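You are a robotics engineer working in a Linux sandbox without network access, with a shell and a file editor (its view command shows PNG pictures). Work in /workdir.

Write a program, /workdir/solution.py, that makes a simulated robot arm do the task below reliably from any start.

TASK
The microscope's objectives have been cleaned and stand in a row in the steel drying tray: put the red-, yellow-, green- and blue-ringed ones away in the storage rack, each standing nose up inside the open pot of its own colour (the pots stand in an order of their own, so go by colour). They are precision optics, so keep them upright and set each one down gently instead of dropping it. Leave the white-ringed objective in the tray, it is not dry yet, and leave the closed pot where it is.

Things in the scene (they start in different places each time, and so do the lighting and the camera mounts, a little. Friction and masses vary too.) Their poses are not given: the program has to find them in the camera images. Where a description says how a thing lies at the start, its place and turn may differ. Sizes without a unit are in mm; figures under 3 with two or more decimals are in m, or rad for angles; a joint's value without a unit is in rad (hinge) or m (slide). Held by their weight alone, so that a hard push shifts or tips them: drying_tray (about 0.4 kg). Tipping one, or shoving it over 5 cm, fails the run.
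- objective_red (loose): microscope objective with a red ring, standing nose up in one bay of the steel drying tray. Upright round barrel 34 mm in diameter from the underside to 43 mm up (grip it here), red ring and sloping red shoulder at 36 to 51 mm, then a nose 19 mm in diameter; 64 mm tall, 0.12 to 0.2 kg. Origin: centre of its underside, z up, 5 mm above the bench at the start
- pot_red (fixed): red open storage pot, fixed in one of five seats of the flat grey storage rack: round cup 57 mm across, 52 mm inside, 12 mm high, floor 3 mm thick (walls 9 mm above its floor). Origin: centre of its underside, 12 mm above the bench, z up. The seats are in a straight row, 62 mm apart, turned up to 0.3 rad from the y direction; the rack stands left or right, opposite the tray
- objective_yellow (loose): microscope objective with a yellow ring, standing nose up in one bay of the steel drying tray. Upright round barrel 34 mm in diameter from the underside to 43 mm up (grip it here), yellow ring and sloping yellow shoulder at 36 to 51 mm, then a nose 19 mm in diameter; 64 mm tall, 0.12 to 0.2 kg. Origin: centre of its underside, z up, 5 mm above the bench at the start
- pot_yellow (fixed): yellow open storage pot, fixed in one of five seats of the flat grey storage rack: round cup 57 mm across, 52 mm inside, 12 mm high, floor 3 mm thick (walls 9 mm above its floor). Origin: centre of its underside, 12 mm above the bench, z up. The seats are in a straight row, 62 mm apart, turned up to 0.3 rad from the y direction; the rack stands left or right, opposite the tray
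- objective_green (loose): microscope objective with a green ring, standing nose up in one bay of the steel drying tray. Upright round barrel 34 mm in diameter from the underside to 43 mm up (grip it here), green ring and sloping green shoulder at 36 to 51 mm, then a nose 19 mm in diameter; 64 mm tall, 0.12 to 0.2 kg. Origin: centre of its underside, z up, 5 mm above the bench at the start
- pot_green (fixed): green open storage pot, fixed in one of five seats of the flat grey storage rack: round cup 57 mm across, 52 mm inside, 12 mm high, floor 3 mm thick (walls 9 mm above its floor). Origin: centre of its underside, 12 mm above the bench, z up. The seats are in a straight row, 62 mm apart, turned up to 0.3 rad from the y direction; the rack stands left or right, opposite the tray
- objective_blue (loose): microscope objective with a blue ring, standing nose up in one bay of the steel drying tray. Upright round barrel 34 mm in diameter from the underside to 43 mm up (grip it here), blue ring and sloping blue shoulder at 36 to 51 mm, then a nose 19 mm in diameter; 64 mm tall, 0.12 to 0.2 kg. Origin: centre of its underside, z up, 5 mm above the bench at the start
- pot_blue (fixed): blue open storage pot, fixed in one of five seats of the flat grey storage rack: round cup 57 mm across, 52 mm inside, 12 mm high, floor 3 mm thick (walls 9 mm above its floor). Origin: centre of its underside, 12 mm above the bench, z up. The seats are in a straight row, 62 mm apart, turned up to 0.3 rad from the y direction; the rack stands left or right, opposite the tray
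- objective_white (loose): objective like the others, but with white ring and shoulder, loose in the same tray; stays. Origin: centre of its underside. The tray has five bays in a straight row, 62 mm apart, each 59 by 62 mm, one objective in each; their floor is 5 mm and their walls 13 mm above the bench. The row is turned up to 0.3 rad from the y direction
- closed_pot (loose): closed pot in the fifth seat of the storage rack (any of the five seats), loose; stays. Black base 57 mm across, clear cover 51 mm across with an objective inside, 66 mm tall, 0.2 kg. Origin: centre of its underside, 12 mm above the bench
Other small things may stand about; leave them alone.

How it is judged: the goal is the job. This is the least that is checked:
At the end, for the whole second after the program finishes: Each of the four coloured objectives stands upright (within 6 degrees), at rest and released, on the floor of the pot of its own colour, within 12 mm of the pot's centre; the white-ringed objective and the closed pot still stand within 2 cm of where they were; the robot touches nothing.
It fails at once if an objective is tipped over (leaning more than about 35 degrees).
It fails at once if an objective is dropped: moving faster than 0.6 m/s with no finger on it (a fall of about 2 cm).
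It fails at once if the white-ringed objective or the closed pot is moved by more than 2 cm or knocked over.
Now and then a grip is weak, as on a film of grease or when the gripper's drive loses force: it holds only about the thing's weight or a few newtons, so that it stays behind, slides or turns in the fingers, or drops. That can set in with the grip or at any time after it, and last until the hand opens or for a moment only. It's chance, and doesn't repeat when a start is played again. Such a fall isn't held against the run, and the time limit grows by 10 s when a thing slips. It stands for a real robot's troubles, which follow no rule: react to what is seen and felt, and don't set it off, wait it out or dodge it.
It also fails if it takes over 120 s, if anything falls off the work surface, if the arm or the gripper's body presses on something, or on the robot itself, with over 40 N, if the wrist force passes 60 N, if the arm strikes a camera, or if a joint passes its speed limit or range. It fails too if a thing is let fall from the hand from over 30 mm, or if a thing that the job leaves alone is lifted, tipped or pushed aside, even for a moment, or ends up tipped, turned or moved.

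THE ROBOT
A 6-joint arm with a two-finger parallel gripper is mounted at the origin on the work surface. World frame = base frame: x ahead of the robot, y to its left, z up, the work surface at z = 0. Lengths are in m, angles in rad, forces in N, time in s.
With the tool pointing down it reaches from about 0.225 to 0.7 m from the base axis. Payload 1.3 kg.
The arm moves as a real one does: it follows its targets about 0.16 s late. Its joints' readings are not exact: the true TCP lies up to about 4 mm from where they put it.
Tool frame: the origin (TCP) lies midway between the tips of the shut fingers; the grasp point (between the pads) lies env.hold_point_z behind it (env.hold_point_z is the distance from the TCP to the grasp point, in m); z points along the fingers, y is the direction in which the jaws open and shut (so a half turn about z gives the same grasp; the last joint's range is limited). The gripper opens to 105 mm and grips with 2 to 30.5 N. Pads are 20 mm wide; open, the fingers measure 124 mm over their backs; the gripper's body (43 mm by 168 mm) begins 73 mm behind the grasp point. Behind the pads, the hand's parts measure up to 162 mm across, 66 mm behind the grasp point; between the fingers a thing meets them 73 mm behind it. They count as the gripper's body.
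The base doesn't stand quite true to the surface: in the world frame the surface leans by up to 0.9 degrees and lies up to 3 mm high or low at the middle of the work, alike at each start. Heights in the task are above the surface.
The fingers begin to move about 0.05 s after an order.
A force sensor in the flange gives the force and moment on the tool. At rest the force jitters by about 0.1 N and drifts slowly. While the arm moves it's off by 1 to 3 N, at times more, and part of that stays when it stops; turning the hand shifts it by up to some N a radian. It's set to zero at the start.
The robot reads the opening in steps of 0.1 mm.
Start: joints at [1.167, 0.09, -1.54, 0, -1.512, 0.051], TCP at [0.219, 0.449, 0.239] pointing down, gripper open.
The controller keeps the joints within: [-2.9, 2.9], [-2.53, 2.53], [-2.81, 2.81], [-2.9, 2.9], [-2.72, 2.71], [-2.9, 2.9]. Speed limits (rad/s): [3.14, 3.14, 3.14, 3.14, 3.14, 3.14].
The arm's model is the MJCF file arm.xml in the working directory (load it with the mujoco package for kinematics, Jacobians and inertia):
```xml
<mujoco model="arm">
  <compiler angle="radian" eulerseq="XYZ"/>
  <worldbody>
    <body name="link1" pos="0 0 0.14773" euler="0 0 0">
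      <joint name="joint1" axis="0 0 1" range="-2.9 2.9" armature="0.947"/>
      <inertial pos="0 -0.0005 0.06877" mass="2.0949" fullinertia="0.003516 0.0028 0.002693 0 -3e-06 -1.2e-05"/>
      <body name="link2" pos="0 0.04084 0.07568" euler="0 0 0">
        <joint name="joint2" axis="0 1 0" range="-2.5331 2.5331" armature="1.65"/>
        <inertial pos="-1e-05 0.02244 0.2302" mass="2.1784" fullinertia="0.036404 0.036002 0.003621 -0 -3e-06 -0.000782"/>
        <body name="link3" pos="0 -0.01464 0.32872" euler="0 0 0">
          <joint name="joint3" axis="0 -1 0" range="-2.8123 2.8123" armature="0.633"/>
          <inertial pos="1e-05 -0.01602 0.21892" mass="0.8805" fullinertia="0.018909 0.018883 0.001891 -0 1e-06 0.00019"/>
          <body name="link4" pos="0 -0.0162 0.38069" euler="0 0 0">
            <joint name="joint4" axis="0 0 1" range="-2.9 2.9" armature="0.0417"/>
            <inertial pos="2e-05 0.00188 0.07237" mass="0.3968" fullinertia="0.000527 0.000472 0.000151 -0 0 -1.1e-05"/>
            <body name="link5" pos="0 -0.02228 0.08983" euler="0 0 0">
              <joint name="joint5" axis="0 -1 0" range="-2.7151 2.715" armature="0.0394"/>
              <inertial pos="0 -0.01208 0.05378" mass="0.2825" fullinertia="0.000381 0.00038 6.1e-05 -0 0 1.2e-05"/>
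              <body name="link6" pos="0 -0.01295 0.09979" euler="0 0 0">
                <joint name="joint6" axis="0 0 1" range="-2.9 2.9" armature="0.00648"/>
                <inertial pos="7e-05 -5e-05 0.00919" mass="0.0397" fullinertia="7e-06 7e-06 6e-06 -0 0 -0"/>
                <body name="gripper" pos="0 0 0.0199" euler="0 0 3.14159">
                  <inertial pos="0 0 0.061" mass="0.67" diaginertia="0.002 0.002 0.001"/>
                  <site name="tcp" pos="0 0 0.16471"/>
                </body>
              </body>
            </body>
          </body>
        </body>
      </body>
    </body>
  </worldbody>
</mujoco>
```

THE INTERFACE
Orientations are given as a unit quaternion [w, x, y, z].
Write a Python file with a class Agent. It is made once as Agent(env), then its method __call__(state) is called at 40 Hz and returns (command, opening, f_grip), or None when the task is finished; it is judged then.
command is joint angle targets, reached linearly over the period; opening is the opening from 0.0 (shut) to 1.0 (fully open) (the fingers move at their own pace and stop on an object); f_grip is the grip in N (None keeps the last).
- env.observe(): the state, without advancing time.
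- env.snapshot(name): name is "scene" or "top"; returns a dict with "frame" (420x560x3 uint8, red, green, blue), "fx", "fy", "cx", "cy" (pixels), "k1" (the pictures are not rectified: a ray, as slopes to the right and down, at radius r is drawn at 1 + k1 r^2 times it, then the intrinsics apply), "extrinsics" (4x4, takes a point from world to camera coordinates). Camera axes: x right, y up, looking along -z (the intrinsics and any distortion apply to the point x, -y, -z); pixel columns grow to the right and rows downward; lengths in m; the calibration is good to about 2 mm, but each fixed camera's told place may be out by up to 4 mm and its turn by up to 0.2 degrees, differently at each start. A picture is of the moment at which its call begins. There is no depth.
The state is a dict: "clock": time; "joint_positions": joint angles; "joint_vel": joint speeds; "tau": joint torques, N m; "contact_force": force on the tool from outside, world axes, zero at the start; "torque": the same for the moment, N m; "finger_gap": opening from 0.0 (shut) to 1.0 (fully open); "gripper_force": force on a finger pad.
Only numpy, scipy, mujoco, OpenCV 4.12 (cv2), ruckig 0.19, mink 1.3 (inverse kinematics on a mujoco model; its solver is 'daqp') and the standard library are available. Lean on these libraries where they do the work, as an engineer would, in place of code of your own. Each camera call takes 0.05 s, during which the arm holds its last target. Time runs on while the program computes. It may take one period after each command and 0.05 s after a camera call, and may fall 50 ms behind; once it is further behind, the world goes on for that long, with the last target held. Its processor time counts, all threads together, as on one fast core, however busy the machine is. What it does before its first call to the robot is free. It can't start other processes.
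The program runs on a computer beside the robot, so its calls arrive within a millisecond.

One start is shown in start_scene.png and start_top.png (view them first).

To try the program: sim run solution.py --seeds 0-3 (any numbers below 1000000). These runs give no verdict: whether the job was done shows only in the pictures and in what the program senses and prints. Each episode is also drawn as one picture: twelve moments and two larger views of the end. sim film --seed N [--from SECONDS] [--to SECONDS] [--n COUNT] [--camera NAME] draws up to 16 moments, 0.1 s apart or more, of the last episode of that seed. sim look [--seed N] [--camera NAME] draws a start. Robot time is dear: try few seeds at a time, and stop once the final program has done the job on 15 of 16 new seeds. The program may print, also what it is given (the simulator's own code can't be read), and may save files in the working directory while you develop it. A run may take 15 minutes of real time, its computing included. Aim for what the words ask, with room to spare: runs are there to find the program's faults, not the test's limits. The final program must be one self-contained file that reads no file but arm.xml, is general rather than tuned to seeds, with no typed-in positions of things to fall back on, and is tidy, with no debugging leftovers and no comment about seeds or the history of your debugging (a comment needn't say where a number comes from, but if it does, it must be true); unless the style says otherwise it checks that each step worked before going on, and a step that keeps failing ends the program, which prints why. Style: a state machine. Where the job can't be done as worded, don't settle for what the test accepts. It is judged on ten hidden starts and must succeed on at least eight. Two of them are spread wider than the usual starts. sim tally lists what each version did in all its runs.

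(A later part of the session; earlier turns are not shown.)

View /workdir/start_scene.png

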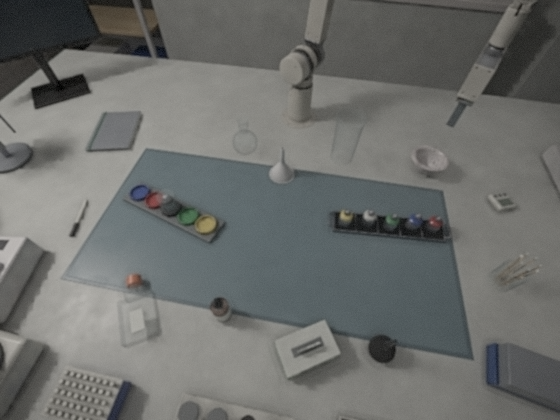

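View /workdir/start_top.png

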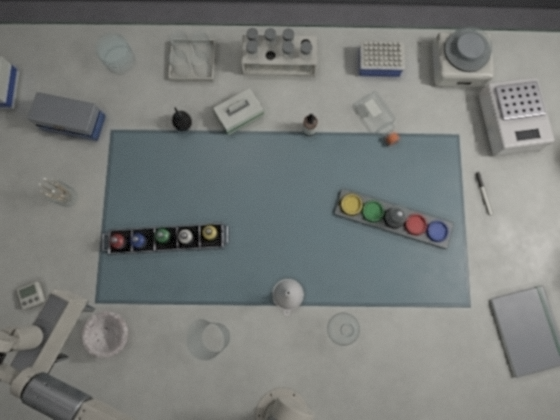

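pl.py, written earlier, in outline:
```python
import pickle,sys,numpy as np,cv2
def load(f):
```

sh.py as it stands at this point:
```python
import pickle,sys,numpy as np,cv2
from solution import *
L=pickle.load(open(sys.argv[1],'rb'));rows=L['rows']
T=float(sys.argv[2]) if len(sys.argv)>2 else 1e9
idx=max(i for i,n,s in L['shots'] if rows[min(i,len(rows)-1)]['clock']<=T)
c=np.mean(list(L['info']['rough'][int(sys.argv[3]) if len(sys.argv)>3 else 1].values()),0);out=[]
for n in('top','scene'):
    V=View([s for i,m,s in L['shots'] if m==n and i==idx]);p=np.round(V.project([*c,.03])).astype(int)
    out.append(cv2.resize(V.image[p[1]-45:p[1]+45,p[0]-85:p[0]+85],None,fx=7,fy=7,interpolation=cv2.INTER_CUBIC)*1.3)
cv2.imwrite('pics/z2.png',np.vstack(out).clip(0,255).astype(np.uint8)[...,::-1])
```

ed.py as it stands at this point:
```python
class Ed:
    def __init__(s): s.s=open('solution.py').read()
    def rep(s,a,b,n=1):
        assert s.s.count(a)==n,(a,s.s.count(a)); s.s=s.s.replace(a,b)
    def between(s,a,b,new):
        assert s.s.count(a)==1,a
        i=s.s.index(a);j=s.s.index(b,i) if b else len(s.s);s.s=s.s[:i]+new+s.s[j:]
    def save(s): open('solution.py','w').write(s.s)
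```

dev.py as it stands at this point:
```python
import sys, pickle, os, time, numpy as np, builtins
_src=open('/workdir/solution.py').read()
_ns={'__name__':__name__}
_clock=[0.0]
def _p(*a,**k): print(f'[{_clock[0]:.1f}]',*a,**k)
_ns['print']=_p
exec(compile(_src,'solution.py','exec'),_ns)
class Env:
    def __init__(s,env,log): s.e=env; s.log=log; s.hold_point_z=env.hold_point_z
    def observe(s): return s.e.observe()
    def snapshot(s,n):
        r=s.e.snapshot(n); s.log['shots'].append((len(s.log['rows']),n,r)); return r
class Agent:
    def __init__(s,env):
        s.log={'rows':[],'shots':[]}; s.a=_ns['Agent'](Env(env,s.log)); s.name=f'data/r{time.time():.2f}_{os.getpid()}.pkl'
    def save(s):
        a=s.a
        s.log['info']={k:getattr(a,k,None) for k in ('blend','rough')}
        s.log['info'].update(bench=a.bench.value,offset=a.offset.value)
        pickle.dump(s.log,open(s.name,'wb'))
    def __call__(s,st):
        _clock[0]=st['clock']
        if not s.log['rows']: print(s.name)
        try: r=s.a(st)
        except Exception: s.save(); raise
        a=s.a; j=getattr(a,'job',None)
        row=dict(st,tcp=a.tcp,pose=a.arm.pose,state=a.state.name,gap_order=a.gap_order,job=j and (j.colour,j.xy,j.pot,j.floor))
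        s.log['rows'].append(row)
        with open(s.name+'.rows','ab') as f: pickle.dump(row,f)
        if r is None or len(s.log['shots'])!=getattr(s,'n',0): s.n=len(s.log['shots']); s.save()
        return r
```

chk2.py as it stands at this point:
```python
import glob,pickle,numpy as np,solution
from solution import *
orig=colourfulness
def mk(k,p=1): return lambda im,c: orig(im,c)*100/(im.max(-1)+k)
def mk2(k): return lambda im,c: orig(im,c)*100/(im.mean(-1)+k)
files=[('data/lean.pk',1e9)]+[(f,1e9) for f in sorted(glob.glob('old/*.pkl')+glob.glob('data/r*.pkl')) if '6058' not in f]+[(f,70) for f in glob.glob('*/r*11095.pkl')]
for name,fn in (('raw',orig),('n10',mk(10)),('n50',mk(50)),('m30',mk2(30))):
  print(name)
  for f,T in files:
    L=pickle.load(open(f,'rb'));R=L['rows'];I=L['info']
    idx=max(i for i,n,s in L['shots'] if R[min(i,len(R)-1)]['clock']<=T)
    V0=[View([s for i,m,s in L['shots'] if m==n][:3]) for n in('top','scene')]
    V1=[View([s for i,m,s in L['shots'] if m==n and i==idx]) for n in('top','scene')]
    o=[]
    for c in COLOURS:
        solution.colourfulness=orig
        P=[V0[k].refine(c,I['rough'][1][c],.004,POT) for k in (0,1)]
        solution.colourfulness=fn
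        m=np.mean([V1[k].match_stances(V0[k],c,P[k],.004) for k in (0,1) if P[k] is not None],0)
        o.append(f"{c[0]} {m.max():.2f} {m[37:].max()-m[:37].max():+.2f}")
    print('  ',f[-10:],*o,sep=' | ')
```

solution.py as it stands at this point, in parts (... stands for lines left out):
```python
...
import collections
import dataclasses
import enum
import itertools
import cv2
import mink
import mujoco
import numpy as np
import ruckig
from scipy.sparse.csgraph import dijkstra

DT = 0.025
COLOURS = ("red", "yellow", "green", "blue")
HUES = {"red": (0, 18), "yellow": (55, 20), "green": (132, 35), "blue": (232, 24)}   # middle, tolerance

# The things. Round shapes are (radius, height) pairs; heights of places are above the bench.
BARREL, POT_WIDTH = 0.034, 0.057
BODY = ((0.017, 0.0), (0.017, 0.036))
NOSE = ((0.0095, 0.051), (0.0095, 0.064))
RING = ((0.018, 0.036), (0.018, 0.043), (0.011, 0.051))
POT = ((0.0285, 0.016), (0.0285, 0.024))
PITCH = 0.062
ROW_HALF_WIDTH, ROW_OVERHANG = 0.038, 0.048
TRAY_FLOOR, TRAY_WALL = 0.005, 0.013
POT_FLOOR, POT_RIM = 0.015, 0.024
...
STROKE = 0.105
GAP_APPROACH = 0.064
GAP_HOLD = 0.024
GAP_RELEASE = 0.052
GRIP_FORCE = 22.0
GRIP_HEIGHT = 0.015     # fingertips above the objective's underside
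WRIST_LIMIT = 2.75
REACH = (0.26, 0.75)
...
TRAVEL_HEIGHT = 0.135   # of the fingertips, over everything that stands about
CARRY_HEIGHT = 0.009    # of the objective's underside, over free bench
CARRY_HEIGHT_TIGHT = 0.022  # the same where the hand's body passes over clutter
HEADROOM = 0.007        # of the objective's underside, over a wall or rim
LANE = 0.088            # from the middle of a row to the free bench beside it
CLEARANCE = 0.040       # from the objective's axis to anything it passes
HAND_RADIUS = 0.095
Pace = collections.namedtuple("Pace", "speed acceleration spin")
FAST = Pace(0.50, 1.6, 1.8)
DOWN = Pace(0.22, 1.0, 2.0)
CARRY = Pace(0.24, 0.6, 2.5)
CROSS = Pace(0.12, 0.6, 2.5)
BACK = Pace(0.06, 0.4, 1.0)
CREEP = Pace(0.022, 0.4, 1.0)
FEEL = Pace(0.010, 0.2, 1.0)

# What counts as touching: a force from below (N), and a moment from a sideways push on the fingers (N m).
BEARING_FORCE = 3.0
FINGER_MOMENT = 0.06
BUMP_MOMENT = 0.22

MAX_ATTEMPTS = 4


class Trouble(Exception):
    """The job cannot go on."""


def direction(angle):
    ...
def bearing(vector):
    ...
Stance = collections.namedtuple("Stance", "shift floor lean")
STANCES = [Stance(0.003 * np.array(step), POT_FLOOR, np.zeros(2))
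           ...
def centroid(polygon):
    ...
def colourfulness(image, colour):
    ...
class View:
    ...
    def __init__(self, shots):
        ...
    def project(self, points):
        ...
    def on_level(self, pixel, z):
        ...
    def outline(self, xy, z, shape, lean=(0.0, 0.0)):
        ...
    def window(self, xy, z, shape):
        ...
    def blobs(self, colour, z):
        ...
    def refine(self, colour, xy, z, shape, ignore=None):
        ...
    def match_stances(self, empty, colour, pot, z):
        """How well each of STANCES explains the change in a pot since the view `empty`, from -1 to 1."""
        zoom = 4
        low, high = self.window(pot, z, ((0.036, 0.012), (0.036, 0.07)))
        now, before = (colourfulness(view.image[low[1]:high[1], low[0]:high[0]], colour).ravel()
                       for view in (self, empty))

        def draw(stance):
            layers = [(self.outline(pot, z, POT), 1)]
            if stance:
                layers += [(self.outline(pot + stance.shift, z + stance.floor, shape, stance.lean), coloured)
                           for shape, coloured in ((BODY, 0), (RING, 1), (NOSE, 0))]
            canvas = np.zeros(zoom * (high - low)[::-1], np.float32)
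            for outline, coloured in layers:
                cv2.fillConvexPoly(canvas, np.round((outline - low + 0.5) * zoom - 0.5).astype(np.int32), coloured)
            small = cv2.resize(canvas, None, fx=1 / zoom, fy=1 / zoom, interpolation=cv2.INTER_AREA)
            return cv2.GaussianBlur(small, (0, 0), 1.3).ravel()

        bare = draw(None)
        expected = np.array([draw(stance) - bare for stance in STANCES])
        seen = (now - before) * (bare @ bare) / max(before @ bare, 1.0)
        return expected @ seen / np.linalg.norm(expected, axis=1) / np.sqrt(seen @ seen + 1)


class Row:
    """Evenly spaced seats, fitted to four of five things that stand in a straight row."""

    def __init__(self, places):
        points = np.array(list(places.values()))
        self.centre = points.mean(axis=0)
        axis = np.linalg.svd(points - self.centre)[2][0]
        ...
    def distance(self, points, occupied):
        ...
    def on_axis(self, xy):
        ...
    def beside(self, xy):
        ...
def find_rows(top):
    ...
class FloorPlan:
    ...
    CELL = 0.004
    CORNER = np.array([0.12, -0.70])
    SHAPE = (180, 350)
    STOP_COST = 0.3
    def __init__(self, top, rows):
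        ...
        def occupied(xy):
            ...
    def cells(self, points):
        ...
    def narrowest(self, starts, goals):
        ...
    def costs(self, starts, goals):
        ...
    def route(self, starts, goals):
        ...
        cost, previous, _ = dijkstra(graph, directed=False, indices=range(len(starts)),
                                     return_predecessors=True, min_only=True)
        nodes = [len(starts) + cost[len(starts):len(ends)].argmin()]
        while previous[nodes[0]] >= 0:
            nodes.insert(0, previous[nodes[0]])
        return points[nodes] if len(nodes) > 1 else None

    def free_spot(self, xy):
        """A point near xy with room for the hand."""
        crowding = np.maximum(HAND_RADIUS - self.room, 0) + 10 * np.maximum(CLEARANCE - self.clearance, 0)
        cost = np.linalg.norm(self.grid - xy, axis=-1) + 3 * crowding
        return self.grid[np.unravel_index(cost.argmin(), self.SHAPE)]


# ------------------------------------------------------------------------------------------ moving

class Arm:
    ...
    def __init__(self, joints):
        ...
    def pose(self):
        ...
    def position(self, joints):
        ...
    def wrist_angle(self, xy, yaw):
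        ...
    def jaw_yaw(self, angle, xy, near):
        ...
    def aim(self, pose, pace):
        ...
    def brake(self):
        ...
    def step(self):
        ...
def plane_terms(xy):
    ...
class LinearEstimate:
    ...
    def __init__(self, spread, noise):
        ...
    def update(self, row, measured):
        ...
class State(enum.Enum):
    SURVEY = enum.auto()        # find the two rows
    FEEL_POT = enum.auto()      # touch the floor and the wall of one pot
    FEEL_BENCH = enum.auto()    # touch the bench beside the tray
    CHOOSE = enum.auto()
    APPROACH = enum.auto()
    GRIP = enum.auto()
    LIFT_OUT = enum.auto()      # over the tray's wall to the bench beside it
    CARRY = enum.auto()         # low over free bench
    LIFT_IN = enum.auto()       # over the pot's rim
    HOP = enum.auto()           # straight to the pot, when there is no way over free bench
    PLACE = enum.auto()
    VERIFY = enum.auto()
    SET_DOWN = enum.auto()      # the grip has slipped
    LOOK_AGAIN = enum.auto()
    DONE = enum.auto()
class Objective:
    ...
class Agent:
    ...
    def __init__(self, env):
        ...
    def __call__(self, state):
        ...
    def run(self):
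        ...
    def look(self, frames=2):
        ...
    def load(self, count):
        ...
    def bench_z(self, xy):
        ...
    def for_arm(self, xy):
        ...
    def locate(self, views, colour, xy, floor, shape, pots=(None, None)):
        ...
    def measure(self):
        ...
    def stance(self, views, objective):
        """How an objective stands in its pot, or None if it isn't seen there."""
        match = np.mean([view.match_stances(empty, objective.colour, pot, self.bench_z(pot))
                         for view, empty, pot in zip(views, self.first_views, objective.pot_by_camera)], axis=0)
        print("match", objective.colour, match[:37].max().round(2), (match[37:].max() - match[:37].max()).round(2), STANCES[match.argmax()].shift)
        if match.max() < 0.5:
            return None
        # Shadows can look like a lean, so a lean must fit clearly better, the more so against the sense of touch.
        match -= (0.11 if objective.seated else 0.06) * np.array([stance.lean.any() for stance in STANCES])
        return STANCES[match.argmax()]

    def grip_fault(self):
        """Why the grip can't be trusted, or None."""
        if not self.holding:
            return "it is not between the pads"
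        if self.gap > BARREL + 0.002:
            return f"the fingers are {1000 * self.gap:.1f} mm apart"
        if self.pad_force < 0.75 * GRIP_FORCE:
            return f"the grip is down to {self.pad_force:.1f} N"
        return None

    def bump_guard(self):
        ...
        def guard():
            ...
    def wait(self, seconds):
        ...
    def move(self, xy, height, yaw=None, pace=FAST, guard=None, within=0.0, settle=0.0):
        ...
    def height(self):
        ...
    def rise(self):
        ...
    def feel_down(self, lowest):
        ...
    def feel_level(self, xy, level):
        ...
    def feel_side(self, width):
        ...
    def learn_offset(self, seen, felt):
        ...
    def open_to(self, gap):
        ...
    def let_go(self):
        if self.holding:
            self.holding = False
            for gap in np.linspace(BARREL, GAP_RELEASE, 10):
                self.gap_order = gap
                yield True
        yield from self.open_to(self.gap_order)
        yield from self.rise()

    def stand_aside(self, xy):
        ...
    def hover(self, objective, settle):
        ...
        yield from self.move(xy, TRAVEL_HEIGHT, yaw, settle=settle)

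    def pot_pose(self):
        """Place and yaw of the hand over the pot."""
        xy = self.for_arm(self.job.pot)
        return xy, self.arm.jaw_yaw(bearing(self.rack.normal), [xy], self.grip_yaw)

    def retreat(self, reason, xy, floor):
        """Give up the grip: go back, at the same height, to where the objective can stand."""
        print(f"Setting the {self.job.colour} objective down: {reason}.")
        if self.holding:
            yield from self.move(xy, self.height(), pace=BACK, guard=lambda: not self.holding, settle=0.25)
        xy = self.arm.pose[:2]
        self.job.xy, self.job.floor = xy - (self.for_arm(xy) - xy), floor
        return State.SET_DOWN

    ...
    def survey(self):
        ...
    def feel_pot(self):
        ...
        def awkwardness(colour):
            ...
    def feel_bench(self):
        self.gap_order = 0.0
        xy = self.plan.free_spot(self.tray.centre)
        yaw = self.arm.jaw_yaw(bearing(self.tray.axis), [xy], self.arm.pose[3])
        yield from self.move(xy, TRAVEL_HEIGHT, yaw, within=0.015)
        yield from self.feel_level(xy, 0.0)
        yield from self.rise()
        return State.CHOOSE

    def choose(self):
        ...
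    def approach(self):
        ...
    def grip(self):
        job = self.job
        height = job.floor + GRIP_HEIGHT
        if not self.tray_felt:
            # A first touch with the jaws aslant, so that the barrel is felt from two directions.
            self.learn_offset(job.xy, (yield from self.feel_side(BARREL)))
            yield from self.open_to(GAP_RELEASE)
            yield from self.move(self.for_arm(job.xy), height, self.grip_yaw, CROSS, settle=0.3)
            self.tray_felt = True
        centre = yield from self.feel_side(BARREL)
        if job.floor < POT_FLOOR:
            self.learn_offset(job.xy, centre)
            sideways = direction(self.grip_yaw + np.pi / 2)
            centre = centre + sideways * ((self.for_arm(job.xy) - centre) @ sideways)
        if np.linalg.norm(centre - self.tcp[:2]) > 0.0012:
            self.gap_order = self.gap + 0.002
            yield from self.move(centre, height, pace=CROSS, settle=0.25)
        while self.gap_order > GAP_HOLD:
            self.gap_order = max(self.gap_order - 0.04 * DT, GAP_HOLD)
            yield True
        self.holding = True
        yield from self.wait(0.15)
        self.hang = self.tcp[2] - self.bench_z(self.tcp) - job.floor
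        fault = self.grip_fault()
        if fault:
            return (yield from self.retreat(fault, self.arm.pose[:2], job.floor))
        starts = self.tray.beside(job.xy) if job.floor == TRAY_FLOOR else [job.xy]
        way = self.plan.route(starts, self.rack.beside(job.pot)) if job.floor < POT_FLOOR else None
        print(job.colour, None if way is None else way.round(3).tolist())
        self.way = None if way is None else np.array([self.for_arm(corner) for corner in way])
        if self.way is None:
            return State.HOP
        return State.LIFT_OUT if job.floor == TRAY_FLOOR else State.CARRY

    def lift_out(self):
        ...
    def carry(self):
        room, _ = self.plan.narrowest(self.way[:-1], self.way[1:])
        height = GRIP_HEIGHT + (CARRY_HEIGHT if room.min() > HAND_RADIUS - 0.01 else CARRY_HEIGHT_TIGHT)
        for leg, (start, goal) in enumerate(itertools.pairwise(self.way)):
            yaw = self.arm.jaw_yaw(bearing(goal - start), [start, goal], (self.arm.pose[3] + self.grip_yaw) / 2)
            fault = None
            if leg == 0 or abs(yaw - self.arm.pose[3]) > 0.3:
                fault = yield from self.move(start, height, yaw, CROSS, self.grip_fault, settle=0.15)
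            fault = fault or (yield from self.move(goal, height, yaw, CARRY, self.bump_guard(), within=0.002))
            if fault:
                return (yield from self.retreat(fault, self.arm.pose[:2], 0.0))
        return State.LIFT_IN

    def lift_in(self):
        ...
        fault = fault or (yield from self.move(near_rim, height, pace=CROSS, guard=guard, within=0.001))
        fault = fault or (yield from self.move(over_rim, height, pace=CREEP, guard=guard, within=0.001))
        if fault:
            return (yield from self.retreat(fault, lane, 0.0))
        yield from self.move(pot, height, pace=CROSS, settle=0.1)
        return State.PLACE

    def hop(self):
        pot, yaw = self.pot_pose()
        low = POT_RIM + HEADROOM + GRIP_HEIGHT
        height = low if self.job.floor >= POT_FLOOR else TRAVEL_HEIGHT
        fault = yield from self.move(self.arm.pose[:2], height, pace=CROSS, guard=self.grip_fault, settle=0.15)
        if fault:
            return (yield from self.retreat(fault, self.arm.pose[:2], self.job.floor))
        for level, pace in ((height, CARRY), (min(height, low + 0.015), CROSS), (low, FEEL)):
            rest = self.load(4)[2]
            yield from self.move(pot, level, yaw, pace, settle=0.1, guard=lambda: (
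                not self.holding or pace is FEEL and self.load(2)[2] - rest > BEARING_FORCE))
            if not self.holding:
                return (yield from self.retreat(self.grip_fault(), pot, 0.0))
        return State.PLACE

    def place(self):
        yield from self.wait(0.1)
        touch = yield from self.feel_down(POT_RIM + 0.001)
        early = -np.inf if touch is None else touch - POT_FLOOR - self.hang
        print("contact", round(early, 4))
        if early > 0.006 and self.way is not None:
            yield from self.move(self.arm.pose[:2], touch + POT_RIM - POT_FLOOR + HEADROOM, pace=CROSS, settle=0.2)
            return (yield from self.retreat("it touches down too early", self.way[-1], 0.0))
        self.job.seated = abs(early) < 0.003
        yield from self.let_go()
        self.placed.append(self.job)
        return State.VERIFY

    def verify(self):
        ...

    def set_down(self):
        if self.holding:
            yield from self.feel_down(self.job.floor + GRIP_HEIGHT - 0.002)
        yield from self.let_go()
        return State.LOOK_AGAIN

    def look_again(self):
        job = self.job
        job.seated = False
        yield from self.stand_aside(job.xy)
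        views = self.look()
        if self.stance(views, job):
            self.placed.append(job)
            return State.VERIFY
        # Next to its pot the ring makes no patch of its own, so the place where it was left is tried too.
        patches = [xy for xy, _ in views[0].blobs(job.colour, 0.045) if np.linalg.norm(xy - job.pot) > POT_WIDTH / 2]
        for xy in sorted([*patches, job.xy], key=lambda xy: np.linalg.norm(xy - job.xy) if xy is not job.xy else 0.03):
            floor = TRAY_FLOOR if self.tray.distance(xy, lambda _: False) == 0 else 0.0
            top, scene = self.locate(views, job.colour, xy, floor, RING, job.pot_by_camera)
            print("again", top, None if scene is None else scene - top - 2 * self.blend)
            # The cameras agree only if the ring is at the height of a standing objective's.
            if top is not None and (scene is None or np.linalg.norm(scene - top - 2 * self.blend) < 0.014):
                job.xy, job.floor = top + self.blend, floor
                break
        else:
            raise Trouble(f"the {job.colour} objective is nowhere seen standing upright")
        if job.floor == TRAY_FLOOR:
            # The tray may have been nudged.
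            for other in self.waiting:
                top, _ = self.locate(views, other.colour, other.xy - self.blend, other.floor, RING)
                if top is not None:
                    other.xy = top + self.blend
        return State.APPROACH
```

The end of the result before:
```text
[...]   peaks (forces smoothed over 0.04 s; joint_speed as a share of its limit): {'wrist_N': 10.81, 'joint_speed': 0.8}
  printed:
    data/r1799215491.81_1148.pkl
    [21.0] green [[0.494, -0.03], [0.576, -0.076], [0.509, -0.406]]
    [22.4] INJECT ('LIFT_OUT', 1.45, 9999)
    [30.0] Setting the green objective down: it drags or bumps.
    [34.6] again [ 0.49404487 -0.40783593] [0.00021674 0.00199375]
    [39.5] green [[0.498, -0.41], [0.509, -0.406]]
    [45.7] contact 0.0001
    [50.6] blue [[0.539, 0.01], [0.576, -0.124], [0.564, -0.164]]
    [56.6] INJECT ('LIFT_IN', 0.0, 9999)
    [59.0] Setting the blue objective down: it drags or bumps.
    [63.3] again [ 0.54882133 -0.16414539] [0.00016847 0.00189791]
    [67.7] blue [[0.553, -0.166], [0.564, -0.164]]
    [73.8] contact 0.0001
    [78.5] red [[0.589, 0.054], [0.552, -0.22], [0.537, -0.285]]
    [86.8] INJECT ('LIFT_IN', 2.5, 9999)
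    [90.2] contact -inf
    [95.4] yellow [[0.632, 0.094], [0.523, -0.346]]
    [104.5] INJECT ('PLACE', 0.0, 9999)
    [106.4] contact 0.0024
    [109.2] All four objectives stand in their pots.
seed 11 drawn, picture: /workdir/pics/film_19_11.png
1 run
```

```bash
cd /workdir; python - <<'E'
from pl import load
import glob
R=load(glob.glob('data/r*30743.pkl.rows')[0])
for i in range(1,len(R)):
    if R[i]['state']!=R[i-1]['state'] and R[i]['clock']<40: print(f"{R[i]['clock']:.1f}",R[i]['state'],R[i]['job'])
E
python pl.py data/r*30743.pkl.rows 19.5 33; python sh.py data/r*30743.pkl 200
```

View /workdir/pics/z.png

View /workdir/pics/film_18_10.png

```text
10.7 FEEL_BENCH None
15.4 CHOOSE None
15.4 APPROACH ('red', array([0.4504262 , 0.09529773]), array([ 0.42741066, -0.25925323]), 0.005)
17.5 GRIP ('red', array([0.4504262 , 0.09529773]), array([ 0.42741066, -0.25925323]), 0.005)
20.4 LIFT_OUT ('red', array([0.4504262 , 0.09529773]), array([ 0.42741066, -0.25925323]), 0.005)
22.1 SET_DOWN ('red', array([0.45038991, 0.09540351]), array([ 0.42741066, -0.25925323]), 0.005)
25.0 LOOK_AGAIN ('red', array([0.45038991, 0.09540351]), array([ 0.42741066, -0.25925323]), 0.005)
26.2 VERIFY ('red', array([0.45038991, 0.09540351]), array([ 0.42741066, -0.25925323]), 0.005)
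28.5 CHOOSE ('red', array([0.45038991, 0.09540351]), array([ 0.42741066, -0.25925323]), 0.005)
28.8 APPROACH ('green', array([0.46733364, 0.15555879]), array([ 0.40221277, -0.13784043]), 0.005)
30.5 GRIP ('green', array([0.46733364, 0.15555879]), array([ 0.40221277, -0.13784043]), 0.005)
32.3 LIFT_OUT ('green', array([0.46733364, 0.15555879]), array([ 0.40221277, -0.13784043]), 0.005)
34.8 CARRY ('green', array([0.46733364, 0.15555879]), array([ 0.40221277, -0.13784043]), 0.005)
37.4 LIFT_IN ('green', array([0.46733364, 0.15555879]), array([ 0.40221277, -0.13784043]), 0.005)
```

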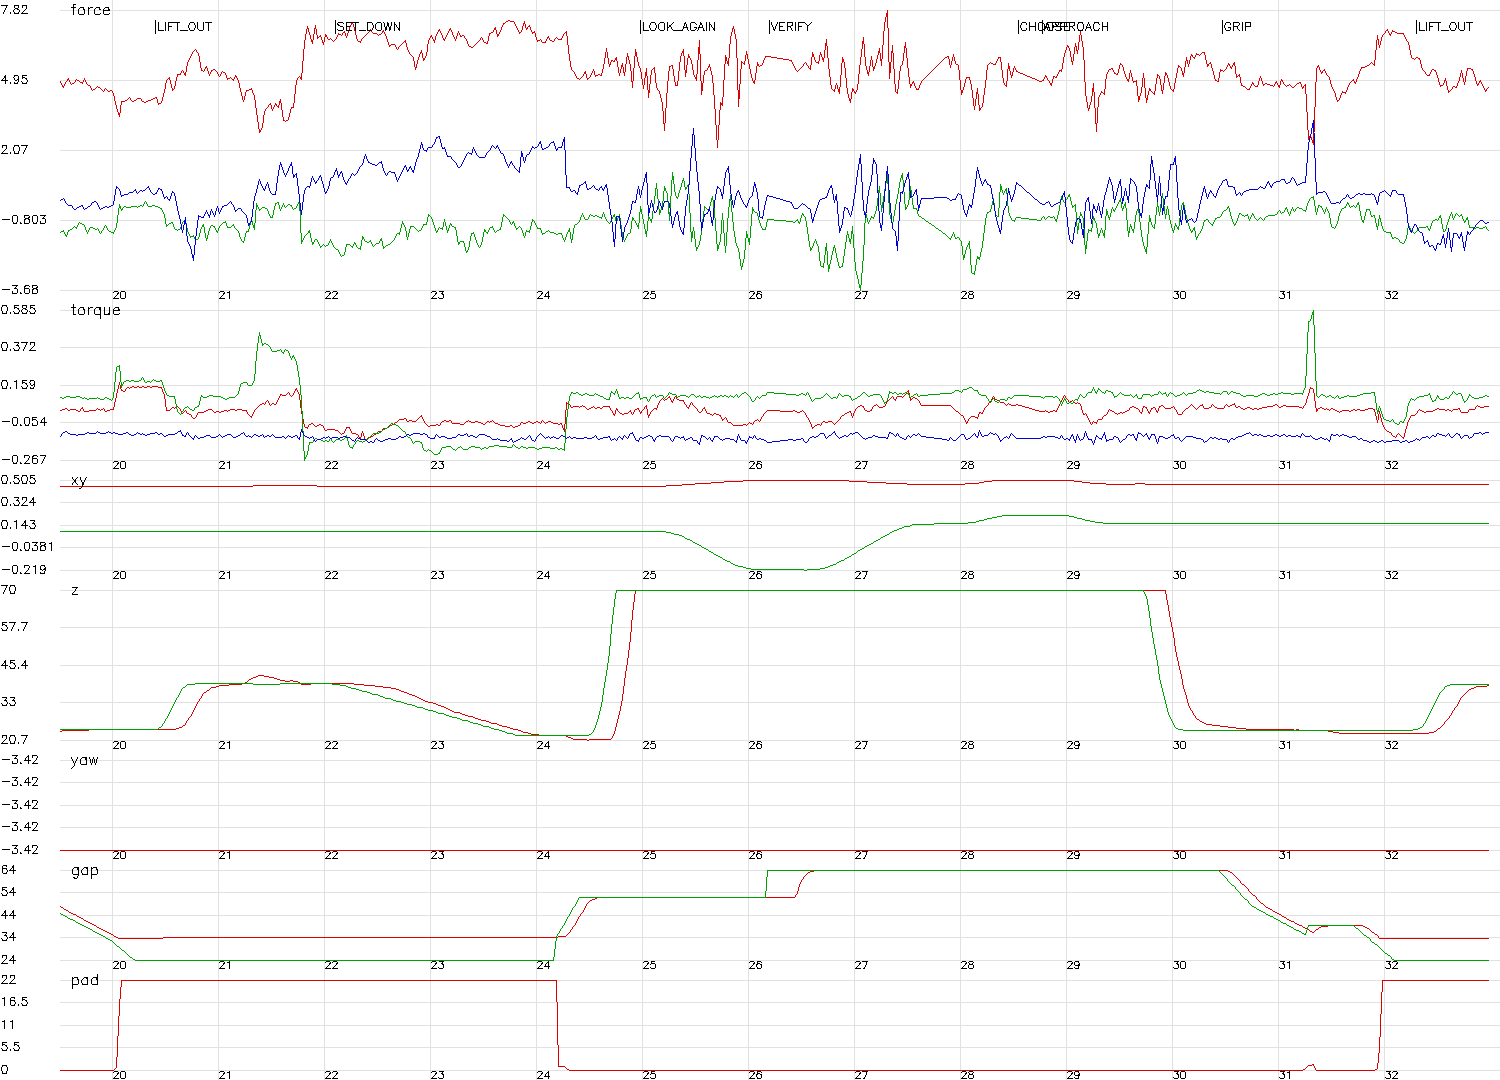

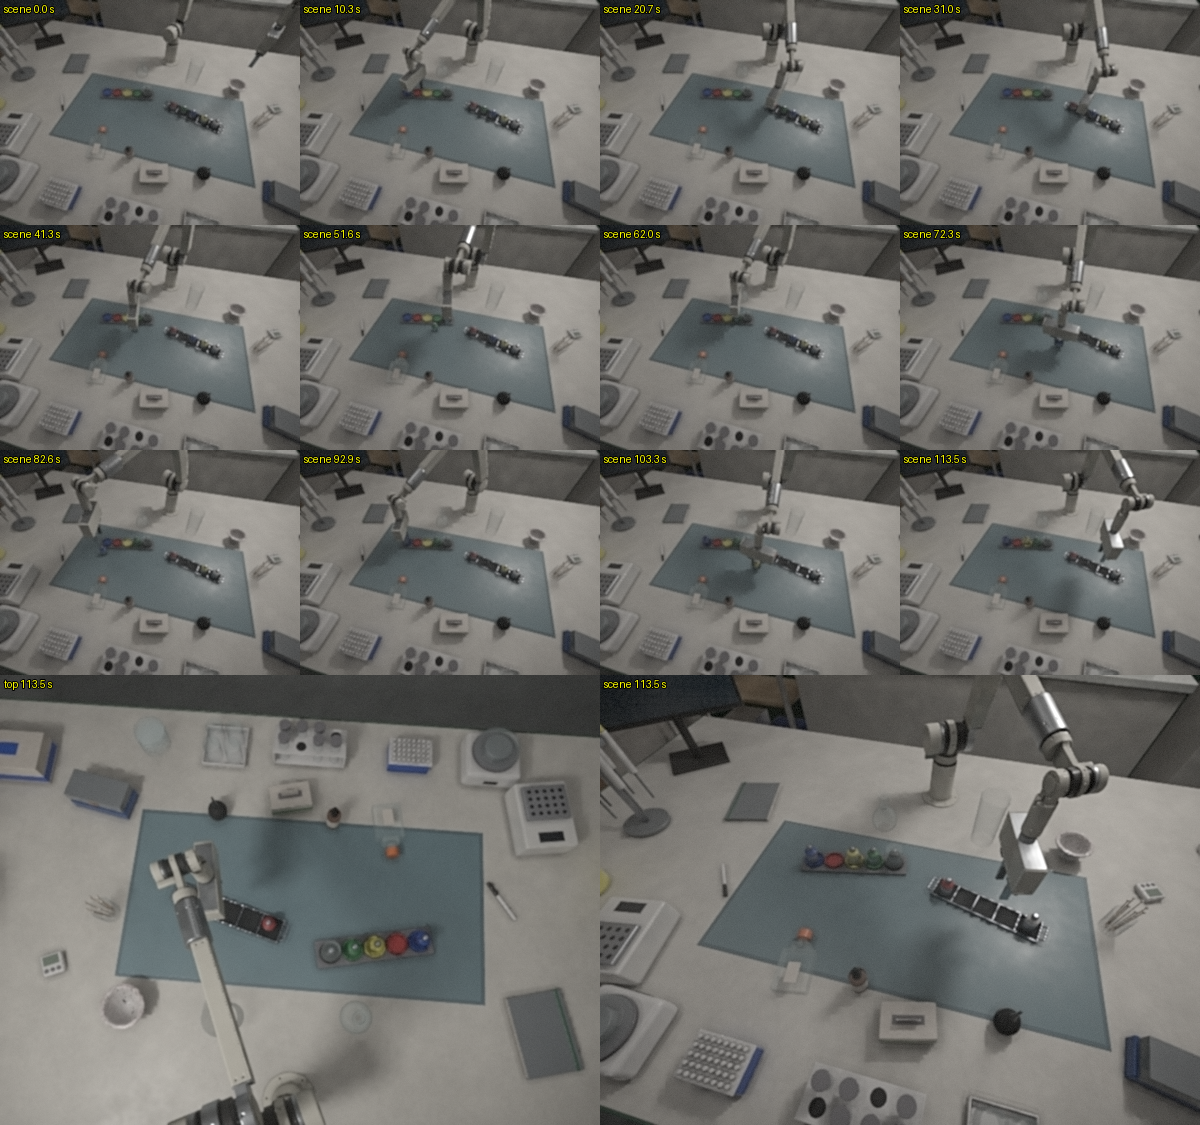

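```bash
cd /workdir; python - <<'E'
from ed import Ed
e=Ed();rep,between=e.rep,e.between
between("        seen = (now - before)","class Row:",'''        seen = (now - before) * (bare @ bare) / max(before @ bare, 1.0)
        # A shadow dims the whole pot alike, so that part of the change counts for nothing.
        dimming = before / max(np.linalg.norm(before), 1.0)
        expected, seen = expected - np.outer(expected @ dimming, dimming), seen - (seen @ dimming) * dimming
        size = np.linalg.norm(expected, axis=1)
        return expected @ seen / size / np.hypot(np.linalg.norm(seen), 0.3 * size)


''')
e.save()
E
cat > chk2.py <<'E'
import glob,pickle,numpy as np,solution,sys
from solution import *
for f in ['data/lean.pk']+sorted(glob.glob(sys.argv[1] if len(sys.argv)>1 else '*/r*.pkl')):
    L=pickle.load(open(f,'rb'));R=L['rows'];I=L['info']
    if not I['rough']: continue
    V0=[View([s for i,m,s in L['shots'] if m==n][:3]) for n in('top','scene')]
    P={c:[V0[k].refine(c,I['rough'][1][c],.004,POT) for k in (0,1)] for c in COLOURS}
    idx=sorted({i for i,n,s in L['shots']})[1:]
    if 'lean' in f: idx=idx[-1:]
    full=[];emp=[];mar=[]
    for ix in idx:
        V1=[View([s for i,m,s in L['shots'] if m==n and i==ix]) for n in('top','scene')]
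        done={a['job'][0] for a,b in zip(R[:ix],R[1:ix+1]) if a['state']=='PLACE' and b['state'] in('VERIFY','APPROACH','CHECK')}
        st=R[min(ix,len(R)-1)-1]['state']
        for c in COLOURS:
            M=[V1[k].match_stances(V0[k],c,P[c][k],.004) for k in (0,1) if P[c][k] is not None];m=np.mean(M,0)
            if c in done:
                if st!='LOOK_AGAIN': full.append(m.max());mar.append(m[37:].max()-m[:37].max())
            else: emp.append((round(float(m.max()),2),st))
    if full: print(f[-10:],'full min %.2f'%min(full),'lean margin',np.round(mar,2) if 'lean' in f else '%.2f'%max(mar),'empty',sorted(emp)[-3:])
E
python chk2.py
```

```text
ta/lean.pk full min 0.75 lean margin [ 0.37  0.24  0.33 -0.32] empty []
_30743.pkl full min 0.76 lean margin -0.11 empty [(0.15, 'LOOK_AGAIN'), (0.15, 'LOOK_AGAIN'), (0.24, 'LOOK_AGAIN')]
1_1148.pkl full min 0.62 lean margin -0.01 empty [(0.04, 'VERIFY'), (0.06, 'LOOK_AGAIN'), (0.09, 'VERIFY')]
7_6055.pkl full min 0.74 lean margin -0.07 empty [(0.09, 'VERIFY'), (0.21, 'VERIFY'), (0.21, 'VERIFY')]
7_6056.pkl full min 0.70 lean margin -0.08 empty [(0.02, 'VERIFY'), (0.02, 'VERIFY'), (0.03, 'VERIFY')]
_11093.pkl full min 0.66 lean margin -0.07 empty [(0.04, 'VERIFY'), (0.05, 'VERIFY'), (0.07, 'LOOK_AGAIN')]
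_11094.pkl full min 0.70 lean margin -0.09 empty [(0.02, 'VERIFY'), (0.03, 'VERIFY'), (0.05, 'VERIFY')]
_11095.pkl full min 0.58 lean margin 0.06 empty [(0.03, 'VERIFY'), (0.05, 'VERIFY'), (0.06, 'VERIFY')]
_16574.pkl full min 0.62 lean margin 0.09 empty [(0.02, 'VERIFY'), (0.05, 'VERIFY'), (0.06, 'VERIFY')]
_16575.pkl full min 0.73 lean margin -0.15 empty [(0.07, 'VERIFY'), (0.16, 'LOOK_AGAIN'), (0.25, 'LOOK_AGAIN')]
_16579.pkl full min 0.65 lean margin -0.06 empty [(0.06, 'VERIFY'), (0.06, 'VERIFY'), (0.07, 'VERIFY')]
_16578.pkl full min 0.78 lean margin -0.17 empty [(0.03, 'VERIFY'), (0.03, 'VERIFY'), (0.04, 'VERIFY')]
_20554.pkl full min 0.55 lean margin 0.11 empty [(0.03, 'VERIFY'), (0.07, 'VERIFY'), (0.07, 'VERIFY')]
```

```bash
cd /workdir; python - <<'E'
from ed import Ed
e=Ed();rep,between=e.rep,e.between
between("        if match.max() < 0.5:","        return STANCES[match.argmax()]\n",'''        # Glare weakens the match and can look like a lean, so it takes more to overrule the sense of touch.
        least_match, lean_margin = (0.3, 0.22) if objective.seated else (0.4, 0.16)
        if match.max() < least_match:
            return None
        match -= lean_margin * np.array([stance.lean.any() for stance in STANCES])
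''')
rep("MAX_ATTEMPTS = 4","MAX_ATTEMPTS = 5")
rep('''    def free_spot(self, xy):
        """A point near xy with room for the hand."""
        crowding = np.maximum(HAND_RADIUS - self.room, 0) + 10 * np.maximum(CLEARANCE - self.clearance, 0)
        cost = np.linalg.norm(self.grid - xy, axis=-1) + 3 * crowding
''','''    def free_spot(self, xy, room=0.0):
        """A point of free bench near xy, if possible with the given room for the hand."""
        crowding = 3 * np.maximum(room - self.room, 0) + (self.clearance < CLEARANCE + self.CELL)
        cost = np.linalg.norm(self.grid - xy, axis=-1) + crowding
''')
rep("free_spot(self.tray.centre)","free_spot(self.tray.centre, HAND_RADIUS)")
between("        starts = self.tray.beside(job.xy) if","        if self.way is None:\n            return State.HOP",'''        self.way = self.find_way(job)
        print(job.colour, None if self.way is None else self.way.round(3).tolist())
''')
rep("    def retreat(",'''    def find_way(self, objective):
        """The arm's corners over free bench, up to the point beside the objective's pot; or None."""
        if objective.floor >= POT_FLOOR:
            return None
        in_tray = objective.floor == TRAY_FLOOR
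        starts = self.tray.beside(objective.xy) if in_tray else [self.plan.free_spot(objective.xy)]
        way = self.plan.route(starts, self.rack.beside(objective.pot))
        if way is None:
            return None
        return np.array([self.for_arm(corner) for corner in (way if in_tray else [objective.xy, *way])])

    def retreat(''')
rep('''            yaw = self.arm.jaw_yaw(bearing(goal - start), [start, goal], (self.arm.pose[3] + self.grip_yaw) / 2)
            fault = None
''','''            yaw, fault = self.arm.pose[3], None
            if np.linalg.norm(goal - start) > 0.03:
                yaw = self.arm.jaw_yaw(bearing(goal - start), [start, goal], (yaw + self.grip_yaw) / 2)
''')
between("    def hop(self):","    def place(self)",'''    def hop(self):
        pot, yaw = self.pot_pose()
        height = POT_RIM + HEADROOM + GRIP_HEIGHT if self.job.floor >= POT_FLOOR else TRAVEL_HEIGHT
        fault = yield from self.move(self.arm.pose[:2], height, pace=CROSS, guard=self.grip_fault, settle=0.15)
        if fault:
            return (yield from self.retreat(fault, self.arm.pose[:2], self.job.floor))
        # On the way there is nowhere to set it down, so only its loss stops the arm.
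        for level, pace in ((height, CARRY), (min(height, POT_FLOOR + BARREL_HEIGHT + HEADROOM), CROSS)):
            if (yield from self.move(pot, level, yaw, pace, guard=lambda: not self.holding, settle=0.15)):
                return (yield from self.retreat(self.grip_fault(), pot, 0.0))
        return State.PLACE

''')
rep("BARREL, POT_WIDTH = 0.034, 0.057\n","BARREL, BARREL_HEIGHT, POT_WIDTH = 0.034, 0.043, 0.057\n")
rep('''        if self.holding:
            yield from self.feel_down(self.job.floor''','''        # However far it has slid down in the pads, it can't touch the floor before this height.
        safe = self.job.floor + BARREL_HEIGHT + HEADROOM
        if self.holding and self.height() > safe:
            yield from self.move(self.arm.pose[:2], safe, pace=CROSS, guard=lambda: not self.holding, settle=0.2)
        if self.holding:
            yield from self.feel_down(self.job.floor''')
between("    def look_again(self):",None,'''    def look_again(self):
        job = self.job
        yield from self.stand_aside(job.xy)
        views = self.look()
        found = self.find_standing(views, job)
        if found:
            job.xy, job.floor = found
            job.seated = False
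            if job.floor == TRAY_FLOOR:     # the tray may have been nudged
                for other in self.waiting:
                    top, _ = self.locate(views, other.colour, other.xy - self.blend, other.floor, RING)
                    other.xy = other.xy if top is None else top + self.blend
            return State.APPROACH
        job.attempts += 1
        yield from self.stand_aside(self.rack.centre)
        if job.attempts > MAX_ATTEMPTS or not self.stance(self.look(), job):
            raise Trouble(f"the {job.colour} objective is nowhere seen standing")
        self.placed.append(job)
        return State.VERIFY
''')
rep("    def grip_fault(self):",'''    def find_standing(self, views, objective):
        """Place and floor of an objective that stands upright outside its pot, or None."""
        # Close to its pot the ring makes no patch of its own, so the place where it was left is tried too.
        patches = sorted((xy for xy, _ in views[0].blobs(objective.colour, 0.045)),
                         key=lambda xy: np.linalg.norm(xy - objective.xy))
        near = [xy for xy in patches if np.linalg.norm(xy - objective.xy) < 0.03]
        for xy in [*near, objective.xy, *patches[len(near):]]:
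            if np.linalg.norm(xy - objective.pot) < POT_WIDTH / 2:
                continue
            floor = TRAY_FLOOR if self.tray.distance(xy, occupied=lambda _: False) == 0 else 0.0
            top, scene = self.locate(views, objective.colour, xy, floor, RING, objective.pot_by_camera)
            print("again", top, None if scene is None else scene - top - 2 * self.blend)
            # The cameras agree only if the ring is at the height of a standing objective's.
            if top is not None and (scene is None or np.linalg.norm(scene - top - 2 * self.blend) < 0.014):
                return top + self.blend, floor
        return None

    def grip_fault(self):''')
e.save()
d=open('inj1.py').read()
import re
open('inj1.py','w').write(re.sub(r"PLAN=\[.*\]\n","PLAN=[('LIFT_OUT',0.0,9999),('LIFT_IN',1.55,9999)]\n",d,1))
E
mv data/r* old/; F='grep -v -e felt -e bench'; sim run inj1.py --seeds 149 | $F; sim run dev.py --seeds 114,129,134 | grep -v -e felt -e bench -e match; python chk2.py 'data/r*.pkl'
```

```text
seed 149: ran (115.63 s, 0.96 s of it while the program computed)
  peaks (forces smoothed over 0.04 s; joint_speed as a share of its limit): {'wrist_N': 9.04, 'joint_speed': 0.8}
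  printed:
    data/r1799215663.20_4423.pkl
    [21.7] red [[0.53, 0.047], [0.535, -0.213]]
    [21.7] INJECT ('LIFT_OUT', 0.0, 9999)
    [22.8] Setting the red objective down: it drags or bumps.
    [27.4] again [0.4361794  0.05709156] [-0.00026373 -0.00184023]
    [31.2] red [[0.529, 0.048], [0.535, -0.213]]
    [41.9] contact -0.0004
    [43.9] match red 0.72 -0.1 [-0.003  0.003]
    [46.7] green [[0.537, 0.101], [0.59, -0.392]]
    [47.5] Setting the green objective down: the grip is down to 11.4 N.
    [51.5] again [0.44703435 0.11072541] [-0.00065438 -0.00197078]
    [55.3] green [[0.537, 0.102], [0.59, -0.392]]
    [62.9] INJECT ('LIFT_IN', 1.55, 9999)
    [63.1] Setting the green objective down: it drags or bumps.
    [67.9] again [ 0.57359965 -0.39662485] [-0.00062141  0.00051725]
    [72.3] green [[0.58, -0.396], [0.584, -0.397], [0.59, -0.392]]
    [78.1] contact 0.0002
    [80.5] match red 0.73 -0.1 [-0.003  0.003]
    [80.5] match green 0.67 0.03 [-0.006      0.0103923]
    [83.4] yellow None
    [93.5] contact -0.0002
    [96.2] match red 0.72 -0.1 [-0.003  0.003]
    [96.2] match green 0.64 0.02 [-0.0103923  0.006    ]
    [96.2] match yellow 0.69 0.01 [-0.006      0.0103923]
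    [99.1] blue [[0.554, 0.227], [0.572, -0.332]]
    [111.2] contact -0.0004
    [113.8] match red 0.73 -0.1 [-0.003  0.003]
    [113.8] match green 0.61 0.05 [-0.006      0.0103923]
    [113.8] match yellow 0.68 0.01 [-0.006      0.0103923]
    [113.8] match blue 0.65 0.08 [-0.006      0.0103923]
    [114.2] All four objectives stand in their pots.
seed 149 drawn, picture: /workdir/pics/film_20_149.png
1 run
seed 114: ran (74.93 s, 0.86 s of it while the program computed)
  peaks (forces smoothed over 0.04 s; joint_speed as a share of its limit): {'wrist_N': 12.59, 'joint_speed': 0.8}
  printed:
    data/r1799215751.45_7758.pkl
    [20.2] red None
    [28.3] contact -0.001
    [32.5] blue [[0.439, -0.051], [0.437, 0.092], [0.552, 0.169]]
    [45.1] contact 0.0001
    [49.9] green None
    [58.2] contact -0.0002
    [63.0] yellow None
    [71.1] contact 0.0066
    [73.5] All four objectives stand in their pots.
seed 129: ran (96.82 s, 0.99 s of it while the program computed)
  peaks (forces smoothed over 0.04 s; joint_speed as a share of its limit): {'wrist_N': 9.87, 'joint_speed': 0.8}
  printed:
    data/r1799215751.12_7760.pkl
    [19.5] green [[0.461, -0.038], [0.41, 0.071], [0.458, 0.071], [0.492, 0.339]]
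    [33.8] contact 0.0002
    [38.5] yellow [[0.489, -0.084], [0.41, 0.071], [0.458, 0.071], [0.482, 0.215]]
    [52.4] contact 0.0002
    [57.1] blue [[0.524, -0.143], [0.435, -0.098], [0.434, 0.071], [0.458, 0.071], [0.487, 0.277]]
    [70.3] contact 0.0002
    [75.3] red [[0.552, -0.19], [0.435, -0.098], [0.434, 0.047], [0.506, 0.167], [0.497, 0.401]]
    [92.3] contact 0.0002
    [95.4] All four objectives stand in their pots.
seed 134: ran (90.77 s, 0.92 s of it while the program computed)
  peaks (forces smoothed over 0.04 s; joint_speed as a share of its limit): {'wrist_N': 9.64, 'joint_speed': 0.8}
  printed:
    data/r1799215751.10_7764.pkl
    [19.8] blue [[0.596, 0.015], [0.554, 0.29]]
    [30.5] contact -0.0001
    [35.3] green [[0.616, -0.047], [0.548, 0.352]]
    [46.8] contact -0.0002
    [51.8] Setting the red objective down: the grip is down to 4.0 N.
    [54.8] again [ 0.54856964 -0.1433156 ] [0.00088423 0.00216833]
    [58.7] red [[0.637, -0.112], [0.542, 0.414]]
    [70.5] contact -0.0002
    [75.9] yellow None
    [86.3] contact -0.0004
    [89.4] All four objectives stand in their pots.
seed 114 drawn, picture: /workdir/pics/film_23_114.png
seed 129 drawn, picture: /workdir/pics/film_23_129.png
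seed 134 drawn, picture: /workdir/pics/film_23_134.png
3 run
ta/lean.pk full min 0.75 lean margin [ 0.37  0.24  0.33 -0.32] empty []
0_4423.pkl full min 0.65 lean margin 0.08 empty [(0.08, 'VERIFY'), (0.09, 'VERIFY'), (0.23, 'LOOK_AGAIN')]
0_7764.pkl full min 0.70 lean margin -0.02 empty [(0.12, 'LOOK_AGAIN'), (0.15, 'VERIFY'), (0.23, 'VERIFY')]
2_7760.pkl full min 0.75 lean margin -0.10 empty [(0.08, 'VERIFY'), (0.1, 'VERIFY'), (0.13, 'VERIFY')]
5_7758.pkl full min 0.36 lean margin -0.10 empty [(0.17, 'VERIFY'), (0.19, 'VERIFY'), (0.3, 'VERIFY')]
<stdin>:103: DeprecationWarning: 'count' is passed as positional argument
```

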